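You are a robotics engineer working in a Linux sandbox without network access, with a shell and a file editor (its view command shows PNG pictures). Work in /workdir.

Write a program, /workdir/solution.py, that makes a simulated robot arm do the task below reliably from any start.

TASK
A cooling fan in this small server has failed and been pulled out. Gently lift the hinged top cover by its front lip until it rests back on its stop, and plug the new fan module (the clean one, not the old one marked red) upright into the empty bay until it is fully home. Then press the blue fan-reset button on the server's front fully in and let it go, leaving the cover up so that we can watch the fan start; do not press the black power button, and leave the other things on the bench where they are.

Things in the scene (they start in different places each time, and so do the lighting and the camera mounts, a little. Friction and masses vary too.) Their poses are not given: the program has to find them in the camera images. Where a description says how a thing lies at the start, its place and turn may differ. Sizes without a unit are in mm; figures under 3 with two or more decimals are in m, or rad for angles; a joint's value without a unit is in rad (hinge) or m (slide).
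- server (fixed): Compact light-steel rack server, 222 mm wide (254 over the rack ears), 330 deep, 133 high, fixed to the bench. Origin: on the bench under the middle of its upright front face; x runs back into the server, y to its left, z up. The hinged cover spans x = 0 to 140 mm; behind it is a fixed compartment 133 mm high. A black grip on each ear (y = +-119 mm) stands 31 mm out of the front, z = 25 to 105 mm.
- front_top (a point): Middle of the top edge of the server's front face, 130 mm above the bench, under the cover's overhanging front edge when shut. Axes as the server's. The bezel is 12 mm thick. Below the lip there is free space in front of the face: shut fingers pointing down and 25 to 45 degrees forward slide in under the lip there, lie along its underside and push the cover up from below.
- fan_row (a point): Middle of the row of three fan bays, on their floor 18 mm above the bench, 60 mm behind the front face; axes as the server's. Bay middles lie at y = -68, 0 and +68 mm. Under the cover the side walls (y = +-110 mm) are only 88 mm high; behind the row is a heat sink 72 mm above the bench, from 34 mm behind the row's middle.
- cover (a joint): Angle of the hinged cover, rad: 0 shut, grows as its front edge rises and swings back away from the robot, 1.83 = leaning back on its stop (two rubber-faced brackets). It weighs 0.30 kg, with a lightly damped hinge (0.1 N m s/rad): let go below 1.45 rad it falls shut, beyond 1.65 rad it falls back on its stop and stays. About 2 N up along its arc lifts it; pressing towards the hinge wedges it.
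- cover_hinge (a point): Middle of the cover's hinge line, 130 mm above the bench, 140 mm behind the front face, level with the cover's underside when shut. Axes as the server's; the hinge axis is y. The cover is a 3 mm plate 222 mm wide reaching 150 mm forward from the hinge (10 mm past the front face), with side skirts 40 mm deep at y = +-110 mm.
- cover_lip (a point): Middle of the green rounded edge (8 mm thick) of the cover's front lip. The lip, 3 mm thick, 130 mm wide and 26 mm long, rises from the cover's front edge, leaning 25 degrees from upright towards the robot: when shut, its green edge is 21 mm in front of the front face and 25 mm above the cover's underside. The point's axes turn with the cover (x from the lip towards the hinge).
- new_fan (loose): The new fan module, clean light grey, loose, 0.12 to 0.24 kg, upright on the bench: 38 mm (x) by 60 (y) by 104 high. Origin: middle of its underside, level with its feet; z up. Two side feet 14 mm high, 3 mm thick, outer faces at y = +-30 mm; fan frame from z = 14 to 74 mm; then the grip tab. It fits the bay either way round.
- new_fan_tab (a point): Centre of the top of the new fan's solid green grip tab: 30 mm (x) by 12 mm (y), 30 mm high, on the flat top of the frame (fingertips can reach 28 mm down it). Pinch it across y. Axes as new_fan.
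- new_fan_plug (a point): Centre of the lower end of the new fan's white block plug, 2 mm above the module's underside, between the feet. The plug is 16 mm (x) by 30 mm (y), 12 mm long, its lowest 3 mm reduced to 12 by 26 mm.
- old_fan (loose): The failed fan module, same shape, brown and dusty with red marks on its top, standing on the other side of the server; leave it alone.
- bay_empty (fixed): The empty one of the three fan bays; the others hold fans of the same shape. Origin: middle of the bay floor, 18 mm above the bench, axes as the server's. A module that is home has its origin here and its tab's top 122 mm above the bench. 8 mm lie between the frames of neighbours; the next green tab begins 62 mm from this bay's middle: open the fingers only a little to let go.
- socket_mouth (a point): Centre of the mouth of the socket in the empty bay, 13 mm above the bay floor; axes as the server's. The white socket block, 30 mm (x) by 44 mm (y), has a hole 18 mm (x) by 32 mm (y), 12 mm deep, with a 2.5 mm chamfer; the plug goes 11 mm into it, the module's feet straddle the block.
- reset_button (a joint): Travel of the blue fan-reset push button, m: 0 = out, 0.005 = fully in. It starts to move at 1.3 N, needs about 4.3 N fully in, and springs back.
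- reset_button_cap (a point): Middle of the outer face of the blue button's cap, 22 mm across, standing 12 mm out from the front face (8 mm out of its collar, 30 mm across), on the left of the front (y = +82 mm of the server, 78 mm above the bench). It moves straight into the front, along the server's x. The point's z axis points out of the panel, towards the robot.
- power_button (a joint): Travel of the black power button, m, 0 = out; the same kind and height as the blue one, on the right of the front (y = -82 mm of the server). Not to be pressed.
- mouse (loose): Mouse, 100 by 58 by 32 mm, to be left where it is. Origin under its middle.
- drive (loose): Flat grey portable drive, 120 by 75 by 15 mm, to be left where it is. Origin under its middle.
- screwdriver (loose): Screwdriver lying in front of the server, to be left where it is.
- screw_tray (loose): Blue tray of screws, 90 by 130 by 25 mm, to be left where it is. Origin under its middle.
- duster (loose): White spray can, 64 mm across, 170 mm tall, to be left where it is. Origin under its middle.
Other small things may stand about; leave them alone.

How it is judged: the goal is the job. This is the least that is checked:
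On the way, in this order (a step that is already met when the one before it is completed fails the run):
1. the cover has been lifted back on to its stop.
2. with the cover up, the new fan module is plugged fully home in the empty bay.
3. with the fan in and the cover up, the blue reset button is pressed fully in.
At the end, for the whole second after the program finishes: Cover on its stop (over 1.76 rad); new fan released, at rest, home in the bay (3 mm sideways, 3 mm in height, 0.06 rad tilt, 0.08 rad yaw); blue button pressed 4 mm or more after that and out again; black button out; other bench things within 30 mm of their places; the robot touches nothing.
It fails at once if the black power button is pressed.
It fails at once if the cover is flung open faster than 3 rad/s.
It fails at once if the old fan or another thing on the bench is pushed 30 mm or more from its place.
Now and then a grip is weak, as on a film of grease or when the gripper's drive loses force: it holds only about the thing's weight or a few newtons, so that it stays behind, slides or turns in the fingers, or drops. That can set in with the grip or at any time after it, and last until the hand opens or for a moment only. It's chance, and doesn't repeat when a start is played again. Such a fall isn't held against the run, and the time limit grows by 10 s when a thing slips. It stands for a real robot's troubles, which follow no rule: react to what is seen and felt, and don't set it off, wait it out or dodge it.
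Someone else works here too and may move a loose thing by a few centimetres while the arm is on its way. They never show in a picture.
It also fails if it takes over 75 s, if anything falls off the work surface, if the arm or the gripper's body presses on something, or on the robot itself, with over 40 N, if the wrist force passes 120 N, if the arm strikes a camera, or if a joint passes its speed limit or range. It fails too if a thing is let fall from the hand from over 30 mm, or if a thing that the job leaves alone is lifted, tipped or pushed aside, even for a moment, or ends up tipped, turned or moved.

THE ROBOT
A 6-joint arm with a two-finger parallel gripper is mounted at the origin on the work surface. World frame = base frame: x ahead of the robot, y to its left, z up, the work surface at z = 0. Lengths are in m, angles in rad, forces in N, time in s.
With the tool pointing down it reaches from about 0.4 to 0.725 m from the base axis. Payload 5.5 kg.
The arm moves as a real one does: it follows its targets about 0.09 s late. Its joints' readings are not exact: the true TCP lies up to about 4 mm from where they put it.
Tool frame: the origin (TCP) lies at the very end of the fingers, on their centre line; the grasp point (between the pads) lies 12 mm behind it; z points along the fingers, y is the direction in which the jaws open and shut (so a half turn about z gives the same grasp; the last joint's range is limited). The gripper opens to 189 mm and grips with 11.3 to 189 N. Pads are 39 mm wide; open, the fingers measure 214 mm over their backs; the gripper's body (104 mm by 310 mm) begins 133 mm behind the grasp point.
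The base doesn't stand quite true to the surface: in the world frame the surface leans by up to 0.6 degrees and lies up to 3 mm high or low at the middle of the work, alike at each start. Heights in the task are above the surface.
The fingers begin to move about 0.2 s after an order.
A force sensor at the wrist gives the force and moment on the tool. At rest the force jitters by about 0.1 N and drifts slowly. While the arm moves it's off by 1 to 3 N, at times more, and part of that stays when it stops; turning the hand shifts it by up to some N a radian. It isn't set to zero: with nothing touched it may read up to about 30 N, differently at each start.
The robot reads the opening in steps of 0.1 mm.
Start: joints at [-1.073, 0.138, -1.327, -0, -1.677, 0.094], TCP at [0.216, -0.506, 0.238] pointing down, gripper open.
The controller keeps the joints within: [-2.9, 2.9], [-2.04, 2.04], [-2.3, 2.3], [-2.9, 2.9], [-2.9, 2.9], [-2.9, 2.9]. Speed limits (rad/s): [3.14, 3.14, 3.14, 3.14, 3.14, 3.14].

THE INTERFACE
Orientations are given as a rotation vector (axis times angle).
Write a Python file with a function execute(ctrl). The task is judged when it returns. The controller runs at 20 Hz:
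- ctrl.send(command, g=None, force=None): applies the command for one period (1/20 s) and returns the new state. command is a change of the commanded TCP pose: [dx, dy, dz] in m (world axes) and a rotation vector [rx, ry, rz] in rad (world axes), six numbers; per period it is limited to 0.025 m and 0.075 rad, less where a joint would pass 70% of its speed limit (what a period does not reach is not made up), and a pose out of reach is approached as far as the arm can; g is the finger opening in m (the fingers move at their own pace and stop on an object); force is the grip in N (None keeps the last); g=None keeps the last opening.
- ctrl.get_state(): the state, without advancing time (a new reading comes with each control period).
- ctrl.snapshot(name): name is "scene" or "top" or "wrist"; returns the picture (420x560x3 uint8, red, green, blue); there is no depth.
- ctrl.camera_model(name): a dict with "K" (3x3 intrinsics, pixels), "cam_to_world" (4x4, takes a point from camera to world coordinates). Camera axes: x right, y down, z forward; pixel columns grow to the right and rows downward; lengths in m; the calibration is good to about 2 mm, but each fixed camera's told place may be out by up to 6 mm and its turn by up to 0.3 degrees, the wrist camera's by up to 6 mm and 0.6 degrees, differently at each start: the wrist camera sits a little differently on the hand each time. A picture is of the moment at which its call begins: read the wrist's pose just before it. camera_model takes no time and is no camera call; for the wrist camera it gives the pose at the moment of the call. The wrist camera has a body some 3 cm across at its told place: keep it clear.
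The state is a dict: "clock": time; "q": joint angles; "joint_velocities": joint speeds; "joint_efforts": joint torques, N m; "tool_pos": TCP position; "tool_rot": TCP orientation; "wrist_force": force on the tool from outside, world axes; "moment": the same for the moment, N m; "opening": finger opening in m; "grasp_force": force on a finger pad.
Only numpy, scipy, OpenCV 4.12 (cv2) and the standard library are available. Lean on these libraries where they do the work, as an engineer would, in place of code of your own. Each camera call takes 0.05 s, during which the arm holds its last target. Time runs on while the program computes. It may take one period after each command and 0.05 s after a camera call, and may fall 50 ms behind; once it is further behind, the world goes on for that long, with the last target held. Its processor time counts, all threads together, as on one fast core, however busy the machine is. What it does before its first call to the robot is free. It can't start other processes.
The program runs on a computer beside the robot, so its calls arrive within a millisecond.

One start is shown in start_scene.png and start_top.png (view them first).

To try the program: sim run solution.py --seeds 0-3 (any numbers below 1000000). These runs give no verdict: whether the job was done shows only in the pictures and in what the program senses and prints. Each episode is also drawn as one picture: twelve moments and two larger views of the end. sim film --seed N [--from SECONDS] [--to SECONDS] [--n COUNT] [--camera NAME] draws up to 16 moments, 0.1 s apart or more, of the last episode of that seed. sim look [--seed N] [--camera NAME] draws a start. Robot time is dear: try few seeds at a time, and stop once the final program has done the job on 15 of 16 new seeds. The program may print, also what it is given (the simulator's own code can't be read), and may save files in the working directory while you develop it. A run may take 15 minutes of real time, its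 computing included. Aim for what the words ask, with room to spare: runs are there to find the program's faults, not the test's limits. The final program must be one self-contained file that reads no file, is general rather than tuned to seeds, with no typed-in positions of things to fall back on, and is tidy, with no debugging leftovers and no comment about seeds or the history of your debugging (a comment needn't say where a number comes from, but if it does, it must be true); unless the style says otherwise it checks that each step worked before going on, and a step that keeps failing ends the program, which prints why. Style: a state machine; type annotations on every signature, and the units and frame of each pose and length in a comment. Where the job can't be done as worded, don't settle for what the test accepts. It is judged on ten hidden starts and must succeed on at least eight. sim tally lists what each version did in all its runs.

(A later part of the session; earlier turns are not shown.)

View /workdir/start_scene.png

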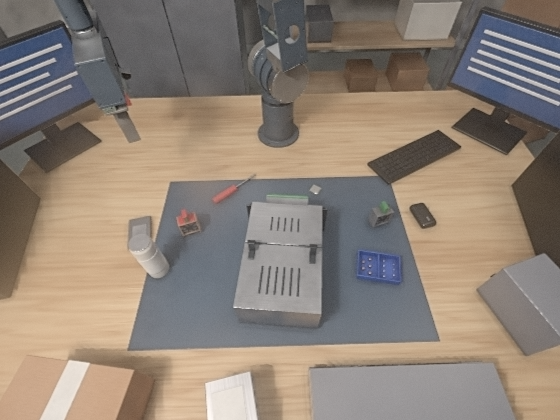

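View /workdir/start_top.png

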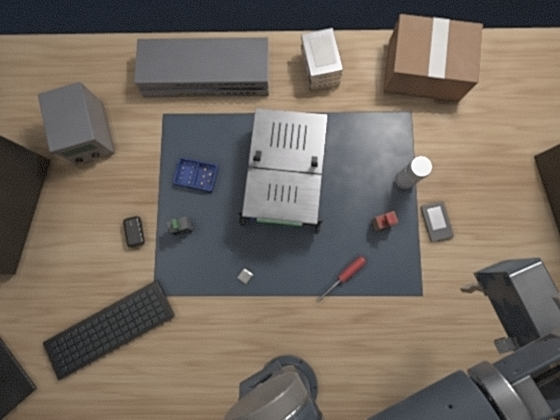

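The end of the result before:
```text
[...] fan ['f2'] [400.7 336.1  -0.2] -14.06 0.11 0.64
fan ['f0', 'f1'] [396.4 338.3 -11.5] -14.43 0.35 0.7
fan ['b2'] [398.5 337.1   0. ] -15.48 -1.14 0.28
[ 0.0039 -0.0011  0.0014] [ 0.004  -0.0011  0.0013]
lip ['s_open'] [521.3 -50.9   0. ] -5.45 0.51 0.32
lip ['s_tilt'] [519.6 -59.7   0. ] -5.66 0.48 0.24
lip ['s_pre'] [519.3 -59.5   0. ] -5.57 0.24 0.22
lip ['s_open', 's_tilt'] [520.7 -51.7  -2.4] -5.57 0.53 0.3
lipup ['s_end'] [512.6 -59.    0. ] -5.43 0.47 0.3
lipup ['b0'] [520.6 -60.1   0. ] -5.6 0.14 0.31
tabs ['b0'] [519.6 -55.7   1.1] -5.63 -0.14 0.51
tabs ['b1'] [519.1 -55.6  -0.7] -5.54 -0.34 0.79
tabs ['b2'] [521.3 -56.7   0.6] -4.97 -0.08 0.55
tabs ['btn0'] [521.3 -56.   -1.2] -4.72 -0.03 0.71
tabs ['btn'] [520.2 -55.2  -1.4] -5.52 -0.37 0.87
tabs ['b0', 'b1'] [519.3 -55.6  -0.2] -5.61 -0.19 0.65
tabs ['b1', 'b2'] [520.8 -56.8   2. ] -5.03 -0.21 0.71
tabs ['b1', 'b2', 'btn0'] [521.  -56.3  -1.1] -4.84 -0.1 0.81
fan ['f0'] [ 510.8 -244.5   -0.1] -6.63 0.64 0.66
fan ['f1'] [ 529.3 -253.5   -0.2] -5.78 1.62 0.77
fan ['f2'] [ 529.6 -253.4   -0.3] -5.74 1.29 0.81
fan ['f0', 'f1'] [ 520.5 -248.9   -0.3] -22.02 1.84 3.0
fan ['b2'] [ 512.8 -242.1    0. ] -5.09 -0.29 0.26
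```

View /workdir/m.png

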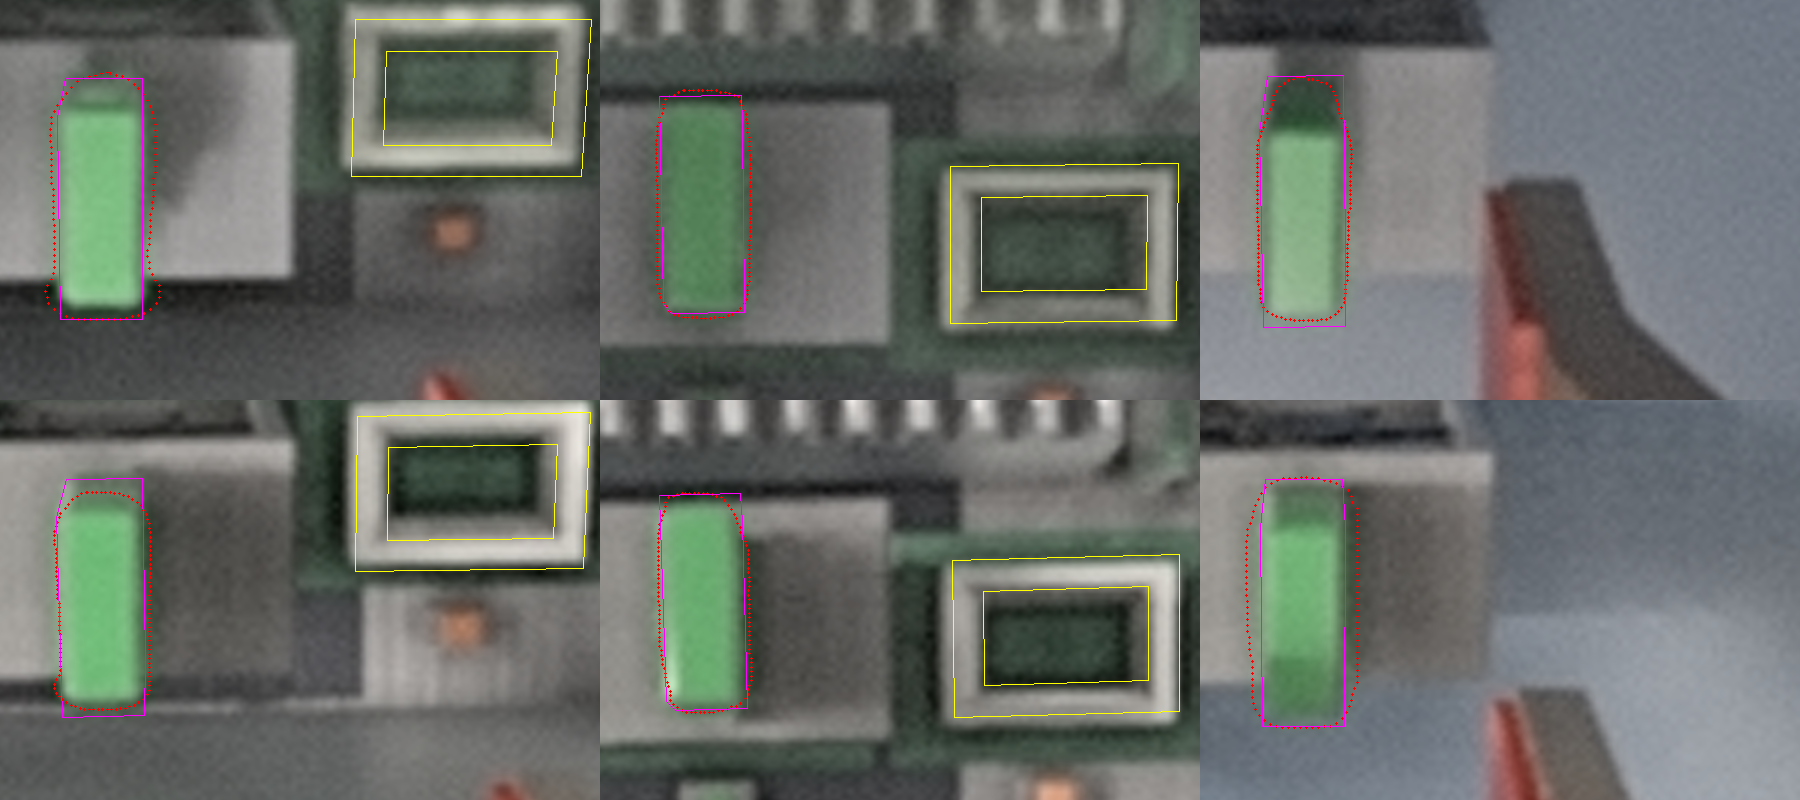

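```bash
cd /workdir; cat > solution.py <<'E'
"""Replace a server's fan: lift the cover, plug the new fan in, press the blue reset button.

Lengths are in m, angles in rad, forces in N and times in s. Frames:
  world   the robot's base: x ahead, y left, z up.
  server  on the bench under the middle of the front face: x into the server, y left, z up.
  fan     middle of the module's underside: z up, the tab is pinched across y.
  tool    at the TCP: z along the fingers, y across the jaws, x towards the wrist camera.
"""
import itertools
from dataclasses import dataclass
from enum import Enum, auto
from typing import Any, Callable, Optional, Sequence

import cv2
import numpy as np
from scipy.optimize import least_squares
from scipy.spatial.transform import Rotation

Array = np.ndarray
Vector = Sequence[float] | Array


def box(low: Vector, high: Vector) -> Array:
    """The eight corners of a box, in the unit and frame of its arguments."""
    return np.array(list(itertools.product(*zip(low, high))), float)


# ---- Server (m, rad; server frame) ----
HINGE = np.array([0.140, 0.0, 0.130])
COVER_EDGE = np.array([-0.0115, 0.0, 0.130])  # outer foot of the lip, cover shut
LIP = np.array([-0.021, 0.0, 0.155])  # middle of the green edge, cover shut
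LIP_RADIUS, LIP_LENGTH = 0.004, 0.130
COVER_STOP = 1.83
BAYS = [np.array([0.060, y, 0.018]) for y in (-0.068, 0.0, 0.068)]  # middles of the bay floors
BUTTON = np.array([-0.012, 0.082, 0.078])  # face of the blue cap, out
BUTTON_TRAVEL = 0.005
FOOTPRINT = (np.array([-0.035, -0.127]), np.array([0.330, 0.127]))  # x, y corners
RAISED_COVER = (np.array([0.120, -0.111]), np.array([0.210, 0.111]))  # x, y corners above z = 0.2

# ---- Fan module (m; fan frame) ----
FRAME_TOP, TAB_TOP, TAB_THICKNESS = 0.074, 0.104, 0.012
TAB = box((-0.015, -0.006, FRAME_TOP), (0.015, 0.006, TAB_TOP))

# ---- Robot ----
PERIOD = 0.05  # s
JOINT_AXES = np.array([(0, 0, 1), (0, 1, 0), (0, -1, 0), (0, 0, 1), (0, -1, 0), (0, 0, 1)], float)
LINKS = np.array([(0, 0.0123, 0.2933), (0, 0, 0.3725), (0, 0, 0.4994),  # m, each in its joint's frame
                  (0, -0.0638, 0), (0, 0, 0.4766), (0, 0, 0)])
ELBOW_LIMIT = 2.26  # rad, a little inside the range of joint 3
FINGER_EDGE = np.array([0.0195, 0.0, 0.0])  # m, tool frame: leading edge of the shut fingertips
PAD_HALF_WIDTH, PAD_THICKNESS, PAD_SPAN = 0.0175, 0.0033, (-0.046, -0.0015)  # m, tool x, y, z
BODY_HALF_SIZE = (0.052, 0.155)  # m, tool x and y

# ---- Handling ----
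GRIP_FORCE = 80.0  # N
STRADDLE = 0.034  # m, opening at which the fingertips clear the tab and meet the frame's top
RELEASE = 0.022  # m, opening for letting go between neighbours
TIP_GAP = 0.001  # m, from the fingertips to the frame's top while the fan is held
CARRY_HEIGHT = 0.145  # m, fan's underside above the bench: clears the bezel and the other tabs
SLIDE_LIMIT = 0.004  # m, slide along the fingers that counts as a slip
COLLISION_FORCE = 25.0  # N, change of wrist force that stops a move through free space
MAX_FAILURES = 4  # of any one step


class State(Enum):
    SURVEY = auto()
    LOCATE_LIP = auto()
    LIFT_COVER = auto()
    LOCATE_BAY = auto()
    LOCATE_FAN = auto()
    GRASP = auto()
    CARRY = auto()
    INSERT = auto()
    SEAT = auto()
    PRESS_BUTTON = auto()
    FINAL_CHECK = auto()
    DONE = auto()


class StepFailed(Exception):
    """A step's check failed. The job goes on at `resume`, or with the same step if that is None."""

    def __init__(self, why: str, resume: Optional[State] = None) -> None:
        super().__init__(why)
        self.resume = resume


class CannotContinue(Exception):
    """Something happened that no retry would mend."""


# ---------------------------------------------------------------- geometry

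def vec(x: float = 0.0, y: float = 0.0, z: float = 0.0) -> Array:
    return np.array([x, y, z])


@dataclass
class Placement:
    """Pose of an upright thing: origin (m, world) and yaw about world z (rad)."""
    origin: Array
    yaw: float

    def direction(self, local: Vector) -> Array:
        """A direction in the thing's frame, in world axes."""
        return np.asarray(local) @ cv2.Rodrigues(vec(z=self.yaw))[0].T

    def to_world(self, local: Vector) -> Array:
        return self.origin + self.direction(local)

    def to_local(self, world: Vector) -> Array:
        return (np.asarray(world) - self.origin) @ cv2.Rodrigues(vec(z=self.yaw))[0]


def pointing_down(yaw: float, tilt: float = 0.0) -> Rotation:
    """Tool orientation (world): tool x heads along `yaw`, the fingers lean that way by `tilt` (rad)."""
    return Rotation.from_euler("ZYX", [yaw, -tilt, np.pi])


def wrap_half_turn(angle: float) -> float:
    """The same axis as `angle`, within +-pi/2 (rad)."""
    return (angle + np.pi / 2) % np.pi - np.pi / 2


def on_cover(points: Array, angle: float) -> Array:
    """Where points of the shut cover lie when it is open by `angle` (m, rad; server frame)."""
    return HINGE + Rotation.from_euler("y", angle).apply(points - HINGE)


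def lip_shape(angle: float) -> Array:
    """Points on the green edge, a capsule, with the cover open by `angle` (m, rad; server frame)."""
    ball = np.array([v for v in itertools.product((-1, 0, 1), repeat=3) if any(v)], float)
    ball *= LIP_RADIUS / np.linalg.norm(ball, axis=1, keepdims=True)
    end = vec(y=LIP_LENGTH / 2 - LIP_RADIUS)
    return on_cover(LIP, angle) + np.vstack([ball + end, ball - end])


def lifting_edge(angle: float, tilt: float) -> Array:
    """Place of FINGER_EDGE that holds the cover open by `angle` (m, rad; server frame).

    The overlap of finger and cover only shrinks: a lip made to slide up the finger would wedge.
    """
    along, normal = vec(np.sin(tilt), 0, -np.cos(tilt)), vec(np.cos(tilt), 0, np.sin(tilt))
    overlap = np.interp(angle, [0.0, 0.6], [0.023, 0.015])
    edge = on_cover(COVER_EDGE, angle)
    if angle > np.pi / 2 - tilt:  # the fingertips now push on the plate itself
        return on_cover(COVER_EDGE + vec(overlap), angle)
    lip_ahead = (on_cover(LIP, angle) - edge) @ normal - LIP_RADIUS
    return edge + overlap * along + min(lip_ahead, 0.0) * normal


def elbow_bend(position: Array, rotation: Rotation) -> float:
    """Size of joint 3's angle (rad) at a TCP pose (m, world)."""
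    wanted = rotation.as_matrix() @ np.diag([-1.0, -1.0, 1.0])

    def error(joints: Array) -> Array:
        point, axes = np.zeros(3), np.eye(3)
        for axis, angle, link in zip(JOINT_AXES, joints, LINKS):
            axes = axes @ cv2.Rodrigues(axis * angle)[0]
            point = point + axes @ link
        return np.r_[point - position, (axes - wanted).ravel()]

    heading = np.arctan2(position[1], position[0])
    return abs(least_squares(error, [heading, 0, -1.6, 0, -1.5, heading], method="lm").x[2])


# ---------------------------------------------------------------- vision

@dataclass
class View:
    """A picture, its intrinsics (pixels) and the camera's pose (4x4, m; world or tool frame)."""
    image: Array
    intrinsics: Array
    pose: Array

    def project(self, points: Array) -> Array:
        """Pixels of points (m, in the frame of `pose`)."""
        rays = (points - self.pose[:3, 3]) @ self.pose[:3, :3] @ self.intrinsics.T
        return rays[:, :2] / rays[:, 2:]

    def on_plane(self, pixels: Array, height: float) -> Array:
        """Points (m, in the frame of `pose`) at which pixels' rays meet the plane z = height."""
        rays = np.c_[pixels, np.ones(len(pixels))] @ np.linalg.inv(self.intrinsics).T @ self.pose[:3, :3].T
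        return self.pose[:3, 3] + rays * (height - self.pose[2, 3]) / rays[:, 2:]


@dataclass
class Blob:
    """A green patch, laid on a level plane."""
    centre: Array  # m, world
    length: float  # m
    width: float  # m
    heading: float  # rad, world yaw of its long axis
    strength: float  # its peak greenness
    red_share: float  # share of red pixels around it


def greenness(image: Array) -> Array:
    red, green, blue = cv2.split(cv2.GaussianBlur(image.astype(np.float32), (0, 0), 0.7))
    return (green - np.maximum(red, (red + blue) / 2)) / (green + 40)


def redness(image: Array) -> Array:
    red, green, _ = cv2.split(cv2.GaussianBlur(image.astype(np.float32), (0, 0), 0.8))
    return (red - green) / (red + green + 10) - 0.07


def green_blobs(view: View, height: float) -> list[Blob]:
    """The green patches in a picture, taken to lie at `height` (m, world)."""
    score, red = greenness(view.image), redness(view.image) > 0.2
    mask = (score > 0.075) & (view.image[..., 1] > view.image[..., 2])
    count, labels, stats, _ = cv2.connectedComponentsWithStats(mask.astype(np.uint8))
    blobs = []
    for label in range(1, count):
        left, top, width, rows, area = stats[label]
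        if area < 15:
            continue
        v, u = np.nonzero(labels[top:top + rows, left:left + width] == label)
        u, v = u + left, v + top
        points = view.on_plane(np.c_[u, v], height)
        spread, axes = np.linalg.eigh(np.cov(points[:, :2].T))
        short, long = np.sqrt(12 * np.abs(spread))
        around = red[max(top - 4, 0):top + rows + 4, max(left - 4, 0):left + width + 4]
        blobs.append(Blob(points.mean(axis=0), long, short, wrap_half_turn(np.arctan2(axes[1, 1], axes[0, 1])),
                          float(score[v, u].max()), float(around.mean())))
    return blobs


def trace_outline(score: Array, expected: Array, margin: int = 12) -> Optional[Array]:
    """Outline (pixels) of the patch of high `score` at the `expected` pixels, None if there is none."""
    zoom = 4
    low = np.maximum(expected.min(axis=0) - margin, 0).astype(int)
    high = np.maximum(expected.max(axis=0) + margin, 0).astype(int)
    crop = score[low[1]:high[1], low[0]:high[0]]
    if min(crop.shape) < margin:
        return None
    crop = cv2.resize(crop, None, fx=zoom, fy=zoom, interpolation=cv2.INTER_CUBIC)
    inside = np.zeros(crop.shape, np.uint8)
    cv2.fillConvexPoly(inside, cv2.convexHull(((expected - low) * zoom).astype(np.int32)), 1)
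    level = np.percentile(crop[inside > 0], 85) if inside.any() else 0.0
    if level < 0.07:
        return None
    _, labels = cv2.connectedComponents((crop > 0.47 * level).astype(np.uint8))
    label = 1 + np.bincount(labels[inside > 0])[1:].argmax()
    contours, _ = cv2.findContours((labels == label).astype(np.uint8), cv2.RETR_EXTERNAL, cv2.CHAIN_APPROX_NONE)
    contour = contours[0][:, 0]
    return (contour[::max(1, len(contour) // 100)] + 0.5) / zoom - 0.5 + low


def hull_distance(corners: Array, points: Array) -> Array:
    """Signed distance of points from the convex hull of corners, positive outside (pixels)."""
    hull = corners[cv2.convexHull(corners.astype(np.float32), returnPoints=False)[:, 0]]
    edges = np.roll(hull, -1, axis=0) - hull
    normals = edges[:, ::-1] * (1, -1) / np.linalg.norm(edges, axis=1, keepdims=True)
    return (points @ normals.T - (normals * hull).sum(axis=1)).max(axis=1)


def fit_shapes(view: View, score: Array, shapes: Callable[[Array], list[Array]],
               guess: Vector, spread: Vector) -> Optional[Array]:
    """Parameters for which convex shapes match their outlines in a picture, None if they don't.

    `shapes` gives each shape's corners (m, in the view's frame) for a set of parameters;
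    `spread` is how far each parameter is expected to lie from its `guess`.
    """
    guess, spread = np.asarray(guess, float), np.asarray(spread, float)
    outlines = [trace_outline(score, view.project(shape)) for shape in shapes(guess)]
    if any(outline is None for outline in outlines):
        return None

    def misfit(x: Array) -> Array:  # x: changes in spreads, then the outlines' blur in pixels
        distances = [hull_distance(view.project(shape), outline) - x[-1]
                     for shape, outline in zip(shapes(guess + x[:-1] * spread), outlines)]
        return np.concatenate(distances + [x] * 3)

    fit = least_squares(misfit, np.zeros(len(guess) + 1), loss="soft_l1", f_scale=0.7, ftol=1e-4, max_nfev=30)
    if np.percentile(np.abs(fit.fun), 75) > 2.0:
        return None
    return guess + fit.x[:-1] * spread


def fit_placement(view: View, parts: list[Array], guess: Placement,
                  height_spread: float, yaw_spread: float) -> Optional[Placement]:
    """Refine a thing's placement from its green parts (corners in m, in the thing's frame)."""
    found = fit_shapes(view, greenness(view.image), lambda x: [Placement(x[:3], x[3]).to_world(p) for p in parts],
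                       [*guess.origin, guess.yaw], [0.01, 0.01, height_spread, yaw_spread])
    return None if found is None else Placement(found[:3], found[3])


# ---------------------------------------------------------------- robot

class Robot:
    """The arm, gripper and cameras. `position` (m) and `rotation` are the commanded TCP pose, world frame."""

    def __init__(self, ctrl: Any) -> None:
        self.ctrl = ctrl
        self.state = ctrl.get_state()
        self.position = np.array(self.state["tool_pos"])
        self.rotation = Rotation.from_rotvec(self.state["tool_rot"])
        self.opening: Optional[float] = None  # m, as ordered
        self.camera_shift = np.zeros(3)  # m, tool frame: the wrist camera's true place less its told place

    @property
    def force(self) -> Array:
        """Wrist force (N, world axes), with the sensor's offset."""
        return np.array(self.state["wrist_force"])

    @property
    def tcp(self) -> Array:
        """Measured TCP position (m, world)."""
        return np.array(self.state["tool_pos"])

    def step(self, position: Array, rotation: Optional[Rotation] = None) -> None:
        """Command a nearby TCP pose (m, world) for one period."""
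        rotation = self.rotation if rotation is None else rotation
        change = np.r_[position - self.position, (rotation * self.rotation.inv()).as_rotvec()]
        self.state = self.ctrl.send(change, g=self.opening, force=GRIP_FORCE)
        self.position, self.rotation = position, rotation

    def wait(self, seconds: float) -> Array:
        """Hold still; returns the mean wrist force (N, world axes) of the last periods."""
        forces = []
        for _ in range(round(seconds / PERIOD)):
            self.step(self.position)
            forces.append(self.force)
        return np.mean(forces[-3:], axis=0)

    def move(self, target: Array, rotation: Optional[Rotation] = None, speed: float = 0.25,
             guarded: bool = True) -> None:
        """Move smoothly in a line to a TCP pose (m, world) at a mean `speed` (m/s)."""
        start, start_rotation, start_force = self.position, self.rotation, self.force
        turn = np.zeros(3) if rotation is None else (rotation * start_rotation.inv()).as_rotvec()
        distance = np.linalg.norm(target - start)
        duration = max(distance / speed, np.sqrt(distance / 0.25), np.linalg.norm(turn) / 0.6, 0.2)
        trail = [start]
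        for share in (1 - np.cos(np.linspace(0, np.pi, int(duration / PERIOD) + 2)[1:])) / 2:
            self.step(start + share * (target - start), Rotation.from_rotvec(share * turn) * start_rotation)
            trail.append(self.position)
            if guarded and np.linalg.norm(self.force - start_force) > COLLISION_FORCE:
                self.move(trail[max(len(trail) - 7, 0)], guarded=False)
                raise StepFailed("the hand met something on its way")

    def push(self, direction: Array, reach: float, force: float, speed: float = 0.012,
             compliant: bool = False) -> bool:
        """Advance along a unit `direction` (world) until resisted by `force` (N); False after `reach` (m).

        A compliant push gives way to sideways forces, so that chamfers can guide it.
        """
        offset, start = self.wait(0.3), self.position
        while (self.position - start) @ direction < reach:
            felt = self.force - offset
            resistance = -felt @ direction
            if resistance > force:
                return True
            change = direction * speed * PERIOD * np.clip(1.2 - resistance / force, 0.3, 1.0)
            if compliant:
                sideways = felt + resistance * direction
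                change += 4e-5 * (sideways - np.clip(sideways, -1.0, 1.0))
            self.step(self.position + change)
        return False

    def set_fingers(self, opening: float) -> None:
        """Order an opening (m) and wait until the fingers have stopped."""
        self.opening = opening
        self.wait(0.3)
        for _ in range(30):
            before = self.state["opening"]
            self.wait(PERIOD)
            if abs(self.state["opening"] - before) < 0.0003:
                return

    def look(self, camera: str = "wrist", in_tool_frame: bool = False) -> View:
        state, model = self.ctrl.get_state(), self.ctrl.camera_model(camera)
        pose, tool = np.array(model["cam_to_world"]), np.eye(4)
        tool[:3, :3], tool[:3, 3] = Rotation.from_rotvec(state["tool_rot"]).as_matrix(), state["tool_pos"]
        if camera == "wrist":
            pose[:3, 3] += tool[:3, :3] @ self.camera_shift
        return View(self.ctrl.snapshot(camera), np.array(model["K"]),
                    np.linalg.inv(tool) @ pose if in_tool_frame else pose)

    def calibrate_camera(self) -> bool:
        """Correct the wrist camera's place from the red pads of the open fingers."""
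        view, half = self.look(in_tool_frame=True), self.state["opening"] / 2
        pad = box((-PAD_HALF_WIDTH, half, PAD_SPAN[0]), (PAD_HALF_WIDTH, half + PAD_THICKNESS, PAD_SPAN[1]))
        shift = fit_shapes(view, redness(view.image), lambda x: [pad - x, pad * (1, -1, 1) - x],
                           np.zeros(3), [0.006] * 3)
        if shift is None or np.abs(self.camera_shift + shift).max() > 0.012:
            return False
        self.camera_shift = self.camera_shift + shift
        return True


# ---------------------------------------------------------------- the job

class FanSwap:
    """The state machine. Each step checks its result and returns the next state, or raises StepFailed."""

    server: Placement
    fan: Placement  # where the new fan last stood
    bay: Array  # m, server frame: middle of the empty bay's floor
    tab_x: float  # m, tool frame: middle of the held tab, as gripped

    def __init__(self, ctrl: Any) -> None:
        self.robot = Robot(ctrl)
        self.failures = dict.fromkeys(State, 0)
        self.slide = 0.0  # m, how far the held fan has slid along the fingers

    def run(self) -> None:
        steps = {
            State.SURVEY: self.survey, State.LOCATE_LIP: self.locate_lip, State.LIFT_COVER: self.lift_cover,
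            State.LOCATE_BAY: self.locate_bay, State.LOCATE_FAN: self.locate_fan, State.GRASP: self.grasp,
            State.CARRY: self.carry, State.INSERT: self.insert, State.SEAT: self.seat,
            State.PRESS_BUTTON: self.press_button, State.FINAL_CHECK: self.final_check,
        }
        state = State.SURVEY
        while state is not State.DONE:
            try:
                state = steps[state]()
            except StepFailed as failure:
                self.failures[state] += 1
                if self.failures[state] >= MAX_FAILURES:
                    raise CannotContinue(f"{state.name} keeps failing: {failure}") from failure
                print(f"{self.robot.state['clock']:.1f} s, {state.name}: {failure}")
                state = failure.resume or state

    # ---- shared pieces ----

    def move_at_server(self, point: Vector, tilt: float = 0.0, speed: float = 0.25) -> None:
        """Move the TCP to a point (m, server frame), the hand square to the server and tilted by `tilt` (rad)."""
        self.robot.move(self.server.to_world(point), pointing_down(self.server.yaw, tilt), speed)

    def rise_to(self, height: float) -> None:
        """Lift the TCP straight up to at least `height` (m, server frame)."""
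        climb = self.server.origin[2] + height - self.robot.position[2]
        if climb > 0:
            self.robot.move(self.robot.position + vec(z=climb), guarded=False)

    def tcp_for_edge(self, edge: Array, tilt: float) -> Array:
        """TCP position (m, world) that puts FINGER_EDGE at `edge` (m, server frame)."""
        return self.server.to_world(edge) - pointing_down(self.server.yaw, tilt).apply(FINGER_EDGE)

    def reachable_tilt(self, edge_at: Callable[[float], Array], most: float) -> float:
        """Largest tilt up to `most` (rad) with which the arm reaches `edge_at(tilt)` (m, server frame)."""
        tilts = np.linspace(0.1, most, 3)
        bends = [elbow_bend(self.tcp_for_edge(edge_at(t), t), pointing_down(self.server.yaw, t)) for t in tilts]
        return float(np.interp(ELBOW_LIMIT, bends, tilts))

    def new_fan_blobs(self, view: View) -> list[Blob]:
        """Green patches outside the server that have a tab's size and no red marks."""
        def fits(blob: Blob) -> bool:
            place = self.server.to_local(blob.centre)[:2]
            in_server = np.all((place > FOOTPRINT[0]) & (place < FOOTPRINT[1]))
            return (not in_server and 0.016 < blob.length < 0.065 and blob.red_share < 0.08
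                    and blob.strength > 0.11 and 0.3 < np.hypot(*blob.centre[:2]) < 0.76)

        return [blob for blob in green_blobs(view, TAB_TOP - 0.008) if fits(blob)]

    def cover_angle(self) -> Optional[float]:
        """Angle of the raised cover (rad) from the wrist camera, None if the lip isn't near the stop."""
        view = self.robot.look()
        found = fit_shapes(view, greenness(view.image), lambda x: [self.server.to_world(lip_shape(x[0]) + vec(y=x[1]))],
                           [COVER_STOP, 0.0], [0.1, 0.005])
        return None if found is None else float(found[0])

    def held_tab_x(self) -> Optional[float]:
        """Apparent middle of the held tab (m, tool x), None if the fingers don't hold it."""
        if abs(self.robot.state["opening"] - TAB_THICKNESS) > 0.003:
            return None
        view = self.robot.look(in_tool_frame=True)
        tab = TAB * (1, -1, -1) + vec(z=FRAME_TOP + TIP_GAP)
        found = fit_shapes(view, greenness(view.image), lambda x: [tab + vec(*x)], [0.0, 0.0], [0.01, 0.002])
        return None if found is None else float(found[0])

    def measure_slide(self) -> Optional[float]:
        """How far the fan has slid along the fingers since it was gripped (m), None if it is gone."""
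        seen = self.held_tab_x()
        return None if seen is None else (seen - self.tab_x) / 0.41

    def tcp_for_fan(self, underside: Array) -> Array:
        """TCP position (server frame) that puts the held fan's origin at `underside` (m, server frame)."""
        return underside + vec(-self.tab_x, 0, FRAME_TOP + TIP_GAP + self.slide)

    def grasp_yaw(self) -> float:
        """The hand's yaw (rad, world) nearest the fan's at which its body clears the raised cover."""
        body = np.array(list(itertools.product(*(np.linspace(-h, h, 15) for h in BODY_HALF_SIZE), [0.0])))
        relative = wrap_half_turn(self.fan.yaw - self.server.yaw)
        for share in np.linspace(1, 0, 11):
            hand = Placement(self.fan.origin, self.server.yaw + share * relative)
            points = self.server.to_local(hand.to_world(body))[:, :2]
            if not np.all((points > RAISED_COVER[0] - 0.008) & (points < RAISED_COVER[1] + 0.008), axis=1).any():
                return hand.yaw
        raise CannotContinue("the fan stands too near the raised cover for the hand to reach it")

    def sight_fan(self) -> None:
        """Update the standing fan's placement from the wrist camera."""
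        self.robot.wait(0.25)
        view = self.robot.look()
        blobs = self.new_fan_blobs(view)
        if not blobs:
            raise StepFailed("the new fan isn't in sight", State.LOCATE_FAN)
        blob = min(blobs, key=lambda b: np.linalg.norm(b.centre - self.fan.origin))
        guess = Placement(vec(*blob.centre[:2], self.fan.origin[2]), blob.heading)
        found = fit_placement(view, [TAB], guess, 1e-5, 0.5)
        if found is None:
            raise StepFailed("the fan's tab doesn't look upright", State.LOCATE_FAN)
        self.fan = found

    # ---- steps ----

    def survey(self) -> State:
        """Find the server and the new fan roughly, in the top camera."""
        view = self.robot.look("top")
        lips = [b for b in green_blobs(view, LIP[2]) if abs(b.length - LIP_LENGTH) < 0.04 and b.width < 0.025]
        if not lips:
            raise StepFailed("the cover's green lip isn't in sight")
        lip = max(lips, key=lambda b: b.strength)
        yaw = wrap_half_turn(lip.heading + np.pi / 2)
        self.server = Placement(Placement(lip.centre, yaw).to_world(-LIP), yaw)
        fans = self.new_fan_blobs(view)
        if not fans:
            raise StepFailed("the new fan isn't in sight")
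        self.fan = Placement(vec(*max(fans, key=lambda b: b.strength).centre[:2]), yaw)
        return State.LOCATE_LIP

    def locate_lip(self) -> State:
        """Calibrate the wrist camera and measure the shut cover's lip with it."""
        robot = self.robot
        robot.opening = 0.14
        self.rise_to(0.22)
        self.move_at_server((-0.06, 0.02 * self.failures[State.LOCATE_LIP], 0.22), speed=0.3)
        robot.wait(0.3)
        if not robot.calibrate_camera():
            raise StepFailed("the finger pads weren't recognised")
        found = fit_placement(robot.look(), [lip_shape(0.0)], self.server, 0.003, 0.1)
        if found is None:
            raise StepFailed("the lip wasn't recognised")
        self.server = found
        return State.LIFT_COVER

    def lift_cover(self) -> State:
        """Slide the shut fingers under the lip and carry the cover along its arc on to the stop."""
        robot = self.robot

        def below_lip(tilt: float) -> Array:  # m, server frame: the finger's face 5 mm off the lip
            return lifting_edge(0.0, tilt) - vec(z=0.005 / np.sin(tilt))

        tilt = self.reachable_tilt(below_lip, 0.36)
        rotation = pointing_down(self.server.yaw, tilt)
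        entry = self.tcp_for_edge(below_lip(tilt), tilt)
        robot.opening = 0.0
        robot.move(entry + rotation.apply(vec(-0.005, 0, -0.085)), rotation)
        robot.move(entry, speed=0.08)
        offset = robot.wait(0.3)
        robot.move(self.tcp_for_edge(lifting_edge(0.0, tilt), tilt), speed=0.03)

        angle, relief = 0.0, 0.0  # rad; m by which the fingers have given way from the hinge
        last = COVER_STOP - 0.07
        while angle < last:
            angle += PERIOD * np.interp(angle, [0.0, 0.4, last - 0.2, last], [0.2, 0.5, 0.5, 0.2])
            outward = self.server.direction((-np.cos(angle), 0, np.sin(angle)))
            felt = robot.force - offset
            relief += 4e-5 * max(felt @ outward - 4.0, 0.0)
            if np.linalg.norm(felt) > COLLISION_FORCE:
                robot.move(robot.position + 0.04 * outward, speed=0.05, guarded=False)
                raise StepFailed("the cover is wedged", State.LOCATE_LIP)
            robot.step(self.tcp_for_edge(lifting_edge(angle, tilt), tilt) + relief * outward)

        self.move_at_server((0.07, 0.0, 0.27), tilt=0.2)
        for _ in range(3):
            robot.wait(0.25)
            angle = self.cover_angle()
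            if angle is not None and angle > COVER_STOP - 0.04:
                print('DBG cover', angle, tilt, relief, self.server, robot.camera_shift)
                return State.LOCATE_BAY
        raise StepFailed("the cover isn't on its stop", State.LOCATE_LIP)

    def locate_bay(self) -> State:
        """See which bay has no tab, and refine the server's placement from the other two."""
        self.robot.opening = STRADDLE
        self.move_at_server((-0.02 + 0.01 * self.failures[State.LOCATE_BAY], 0.0, 0.16))
        self.robot.wait(0.3)
        view = self.robot.look()
        score = greenness(view.image)
        pixels = view.project(self.server.to_world(np.array(BAYS) + vec(z=TAB_TOP)))
        green = [cv2.getRectSubPix(score, (5, 11), tuple(pixel)).mean() for pixel in pixels]
        empty, *full = np.argsort(green)
        if green[empty] > 0.6 * green[full[0]]:
            raise StepFailed("no bay looks empty")
        found = fit_placement(view, [TAB + BAYS[i] for i in full], self.server, 0.003, 0.002)
        if found is None:
            raise StepFailed("the tabs of the fitted fans weren't recognised")
        print('DBG bay', np.round(green, 2), found)
        self.server, self.bay = found, BAYS[empty]
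        self.fan.origin[2] = self.server.origin[2]
        return State.LOCATE_FAN

    def locate_fan(self) -> State:
        """Look at the fan from above the place where it was last seen."""
        self.robot.opening = STRADDLE
        self.rise_to(0.16)
        hover = Placement(self.fan.origin, self.server.yaw).to_world((-0.03, 0.0, 0.18))
        self.robot.move(hover, pointing_down(self.server.yaw))
        self.sight_fan()
        return State.GRASP

    def grasp(self) -> State:
        """Straddle the tab, feel for the frame's top, pinch, and see that the fan comes along."""
        robot = self.robot
        for _ in range(4):
            aimed = self.fan
            robot.move(aimed.origin + vec(z=TAB_TOP + 0.015), pointing_down(self.grasp_yaw()))
            self.sight_fan()
            if np.linalg.norm(self.fan.origin - aimed.origin) < 0.005:
                break
        else:
            raise StepFailed("the fan doesn't stay in one place", State.LOCATE_FAN)
        robot.move(self.fan.origin + vec(z=FRAME_TOP + 0.007), pointing_down(self.grasp_yaw()), speed=0.05)
        if not robot.push(vec(z=-1), 0.016, 3.0):
            raise StepFailed("the fingertips didn't meet the fan's frame", State.LOCATE_FAN)
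        print('DBG touch', robot.tcp[2] - FRAME_TOP - self.fan.origin[2], self.server.to_local(self.fan.origin), self.fan.yaw - self.server.yaw)
        self.fan.origin[2] = robot.tcp[2] - FRAME_TOP
        grip = self.fan.origin + vec(z=FRAME_TOP + TIP_GAP)
        robot.move(grip)
        robot.set_fingers(0.0)
        seen = self.held_tab_x()
        print('DBG tab', seen)
        if seen is None or abs(seen) > 0.005:
            robot.set_fingers(STRADDLE)
            raise StepFailed("the tab isn't squarely between the fingers", State.LOCATE_FAN)
        self.tab_x, self.slide = seen, 0.0
        for lift in (0.012, CARRY_HEIGHT):
            robot.move(grip + vec(z=lift))
            robot.wait(0.1)
            slide = self.measure_slide()
            print('DBG slide', slide)
            if slide is None:
                raise StepFailed("the fan fell from the fingers", State.LOCATE_FAN)
            if slide > SLIDE_LIMIT:
                robot.move(grip + vec(z=min(slide + 0.005, lift)))
                robot.push(vec(z=-1), slide + 0.005, 3.0, speed=0.02)
                robot.set_fingers(STRADDLE)
                raise StepFailed("the fan slipped and was set down again", State.LOCATE_FAN)
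        return State.CARRY

    def carry(self) -> State:
        """Bring the fan over the empty bay."""
        self.move_at_server(self.tcp_for_fan(vec(*self.bay[:2], CARRY_HEIGHT)))
        slide = self.measure_slide()
        print('DBG slide', slide)
        if slide is None:
            raise StepFailed("the fan fell from the fingers", State.LOCATE_FAN)
        self.slide = slide if slide > SLIDE_LIMIT else 0.0
        return State.INSERT

    def insert(self) -> State:
        """Lower the fan into the bay and let the socket's chamfer guide the plug."""
        robot = self.robot
        aims = [vec(), vec(x=0.004), vec(x=-0.004), vec(y=0.003), vec(y=-0.003)]  # m, server frame
        for aim in aims:
            self.move_at_server(self.tcp_for_fan(self.bay + aim + vec(z=0.017)), speed=0.13)
            robot.push(vec(z=-1), 0.025 + self.slide, 18.0, speed=0.015, compliant=True)
            short = self.server.to_local(robot.tcp) - self.tcp_for_fan(self.bay)
            print('DBG insert', short)
            if short[2] < 0.004:
                return State.SEAT
            robot.move(robot.position + vec(z=0.008), guarded=False)
        raise StepFailed("the plug doesn't enter the socket")

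    def seat(self) -> State:
        """Let go, then press the frame home with the fingertips and check its height."""
        robot = self.robot
        robot.move(robot.tcp + vec(z=0.001), guarded=False)
        robot.set_fingers(RELEASE)
        robot.move(robot.position + vec(z=0.002), guarded=False)
        touched = robot.push(vec(z=-1), 0.012 + self.slide, 18.0)
        short = self.server.to_local(robot.tcp)[2] - self.bay[2] - FRAME_TOP
        print('DBG seat', short)
        self.rise_to(0.15)
        if not touched or abs(short) > 0.004:
            raise CannotContinue("the fan isn't home in the bay")
        return State.PRESS_BUTTON

    def press_button(self) -> State:
        """Press the blue button to its end stop with the edge of the shut fingertips."""
        robot = self.robot
        ready = BUTTON - vec(0.007)
        tilt = self.reachable_tilt(lambda _: ready - vec(0.008), 0.3)
        robot.opening = 0.0
        robot.move(self.tcp_for_edge(vec(ready[0] - 0.008, ready[1], 0.155), tilt), pointing_down(self.server.yaw, tilt))
        start = self.tcp_for_edge(ready, tilt)
        robot.move(start, speed=0.12)
        inward = self.server.direction(vec(1.0))
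        stopped = robot.push(inward, 0.018, 9.0, speed=0.01)
        robot.wait(0.3)
        depth = (robot.tcp - self.tcp_for_edge(BUTTON, tilt)) @ inward
        print('DBG button', depth, tilt)
        robot.move(start - 0.005 * inward, speed=0.04, guarded=False)
        self.rise_to(0.16)
        if not stopped or abs(depth - BUTTON_TRAVEL) > 0.003:
            raise StepFailed("the button didn't go fully in")
        return State.FINAL_CHECK

    def final_check(self) -> State:
        """From clear above, see that the cover is still up."""
        self.move_at_server((0.05, 0.0, 0.27), tilt=0.2)
        self.robot.wait(0.25)
        angle = self.cover_angle()
        if angle is None or angle < COVER_STOP - 0.06:
            raise StepFailed("the cover isn't on its stop")
        return State.DONE


def execute(ctrl: Any) -> None:
    try:
        FanSwap(ctrl).run()
        print("Done: cover up, new fan home, reset button pressed.")
    except CannotContinue as reason:
        print(f"Stopped: {reason}")
E
cat > dev.py <<'E'
import pickle,sys,types,numpy as np,traceback
np.set_printoptions(precision=4,suppress=True,linewidth=200)
S=types.ModuleType('S');sys.modules['S']=S;exec(compile(open('/workdir/solution.py').read(),'solution.py','exec'),S.__dict__)
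class W:
    def __init__(s,c):s.c=c;s.log=[];s.pics={}
    def tag(s):
        f=sys._getframe(2);n=[]
        while f:
            if f.f_code.co_filename=='solution.py':n.append(f.f_code.co_name)
            f=f.f_back
        return n[-3] if len(n)>2 else ''
    def send(s,*a,**k):r=s.c.send(*a,**k);s.log.append(dict(r,tag=s.tag(),cmd=a[0]));return r
    def get_state(s):return s.c.get_state()
    def camera_model(s,n):return s.c.camera_model(n)
    def snapshot(s,n):
        st=s.c.get_state();m=s.c.camera_model(n);im=s.c.snapshot(n);s.pics[f"{len(s.pics)}_{s.tag()}_{st['clock']:.1f}"]=(im,m,st);return im
def execute(ctrl):
    w=W(ctrl);key=int(abs(ctrl.camera_model('top')['cam_to_world'][0][3])*1e6)%10000;print('key',key)
    try:S.execute(w)
    except Exception:print(traceback.format_exc()[-700:]);raise
    finally:pickle.dump((w.log,w.pics),open(f'/workdir/d/r{key}.pkl','wb'))
E
sim run dev.py --seeds 1,2
```

```text
seed 1: ran (31.45 s)
  peaks (forces smoothed over 0.04 s; joint_speed as a share of its limit): {'wrist_N': 41.4, 'joint_speed': 0.4}
  printed:
    key 9214
    DBG cover 1.8345383928161878 0.3396252043663161 0.0 Placement(origin=array([ 0.493 ,  0.0911, -0.0008]), yaw=np.float64(0.11704575734366161)) [0.0021 0.0043 0.0037]
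    DBG bay [0.01 0.27 0.26] Placement(origin=array([0.493 , 0.0901, 0.0007]), yaw=np.float64(0.11672382685691028))
    DBG touch 0.0001728033853307067 [-0.0631  0.2559 -0.    ] -0.3343130082955994
    DBG tab 0.000784980744715443
    DBG slide -0.00012869421228279068
    DBG slide -0.0019818128572531932
    DBG slide -0.0017834894789444506
    DBG insert [ 0.0001 -0.0003 -0.0024]
    DBG seat -0.0014288426407005755
    DBG button 0.006192644126625614 0.3
    Done: cover up, new fan home, reset button pressed.
seed 2: ran (30.3 s)
  peaks (forces smoothed over 0.04 s; joint_speed as a share of its limit): {'wrist_N': 45.38, 'joint_speed': 0.41}; upsets: ['new_fan was moved 19 mm at 11.8 s']
  printed:
    key 661
    DBG cover 1.8336521805407515 0.36 0.0 Placement(origin=array([ 0.5207, -0.0553, -0.0007]), yaw=np.float64(-0.09231394915033643)) [ 0.0038 -0.0011  0.0014]
    DBG bay [-0.01  0.31  0.27] Placement(origin=array([ 0.5198, -0.0561, -0.0001]), yaw=np.float64(-0.0929463552384569))
    DBG touch -0.0014196798301935923 [ 0.0281 -0.1959 -0.    ] -0.01207061188748662
    DBG tab -0.0012463543908417852
    DBG slide -1.3765127927778928e-05
    DBG slide 0.0001362621758316278
    DBG slide 0.00016992411620001904
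    DBG insert [ 0.0002 -0.0003 -0.0022]
    DBG seat -0.0011840276953668238
    DBG button 0.006334923899693563 0.3
    Done: cover up, new fan home, reset button pressed.
seed 1 drawn, picture: /workdir/pics/film_6_1.png
seed 2 drawn, picture: /workdir/pics/film_6_2.png
2 run
```

View /workdir/pics/film_6_2.png

```bash
cd /workdir; cat > plot.py <<'E'
import sys,pickle,cv2,numpy as np
o=[]
for k in sys.argv[1:]:
    log,pics=pickle.load(open(f'd/r{k}.pkl','rb'));t=np.array([s['clock'] for s in log]);F=np.array([s['wrist_force'] for s in log]);F-=np.median(F,0)
    im=np.full((420,1800,3),255,'u1');sx=1780/t[-1]
    for y in range(-20,50,10):cv2.line(im,(0,280-y*6),(1800,280-y*6),(220,)*3);cv2.putText(im,str(y),(0,280-y*6),0,.4,(0,0,0))
    for x in range(int(t[-1])):cv2.putText(im,str(x),(int(x*sx),415),0,.4,(0,0,0))
    for y,c in zip([*F.T,np.array([s['grasp_force'] for s in log])/2,np.array([s['tool_pos'][2] for s in log])*150],[(0,0,255),(0,160,0),(255,0,0),(200,0,200),(0,0,0)]):cv2.polylines(im,[np.c_[t*sx,280-y*6].astype('i4')],0,c)
    p=None
    for s in log:
        if s['tag']!=p:p=s['tag'];x=int(s['clock']*sx);cv2.line(im,(x,0),(x,400),(180,)*3);cv2.putText(im,p[:9],(x,12),0,.4,(0,0,0))
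    o.append(im);print(k,'q3',min(s['q'][2] for s in log))
cv2.imwrite('m.png',np.vstack(o))
E
python3 plot.py 9214 661
```

View /workdir/m.png

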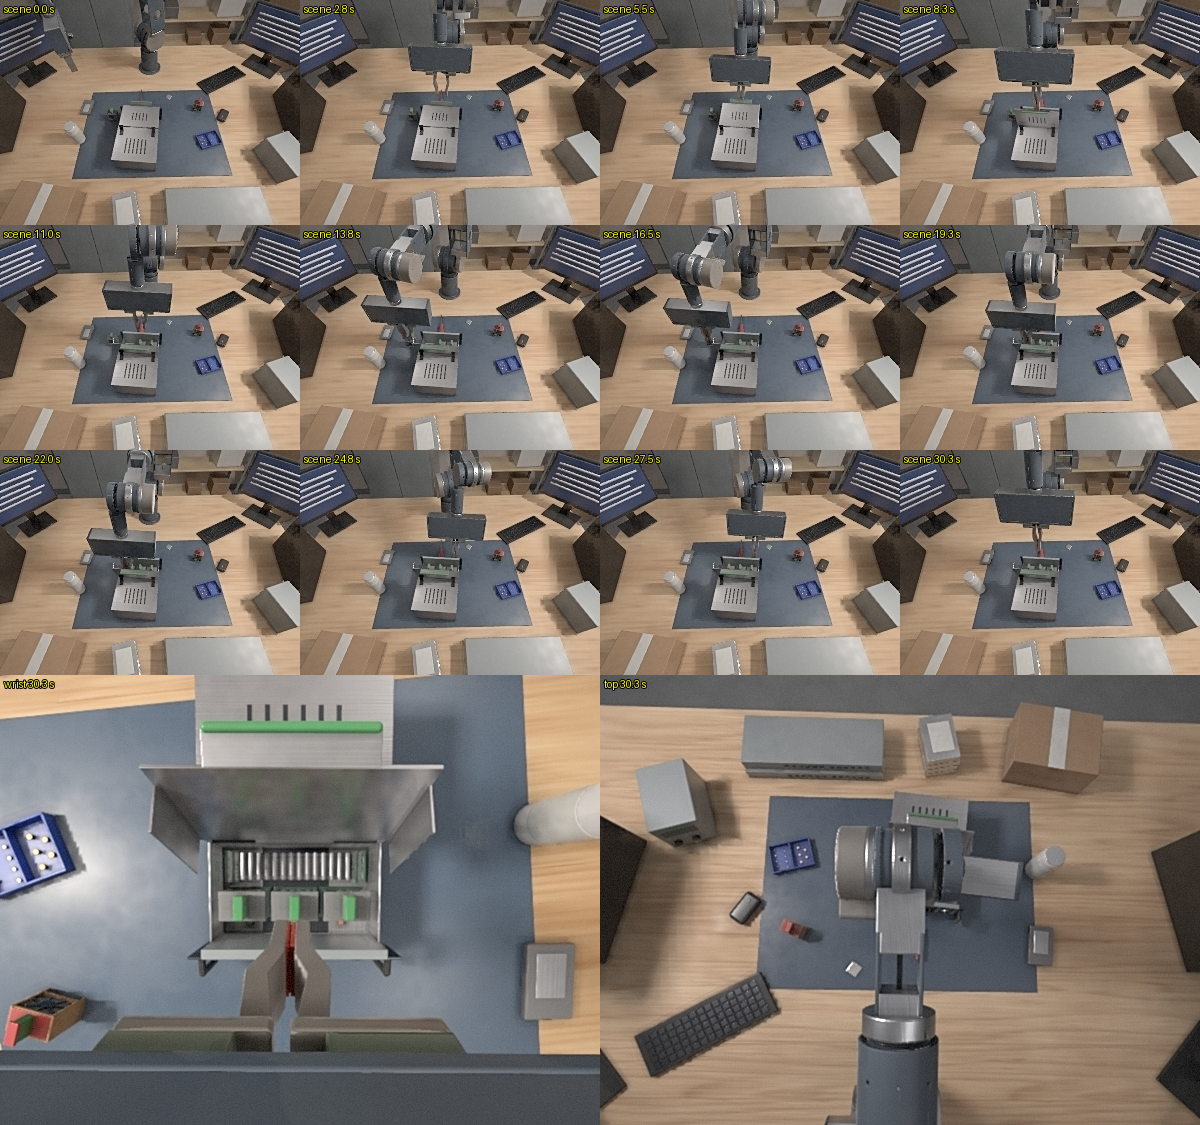

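```text
9214 q3 -2.2594298104398054
661 q3 -2.2277198231865145
```

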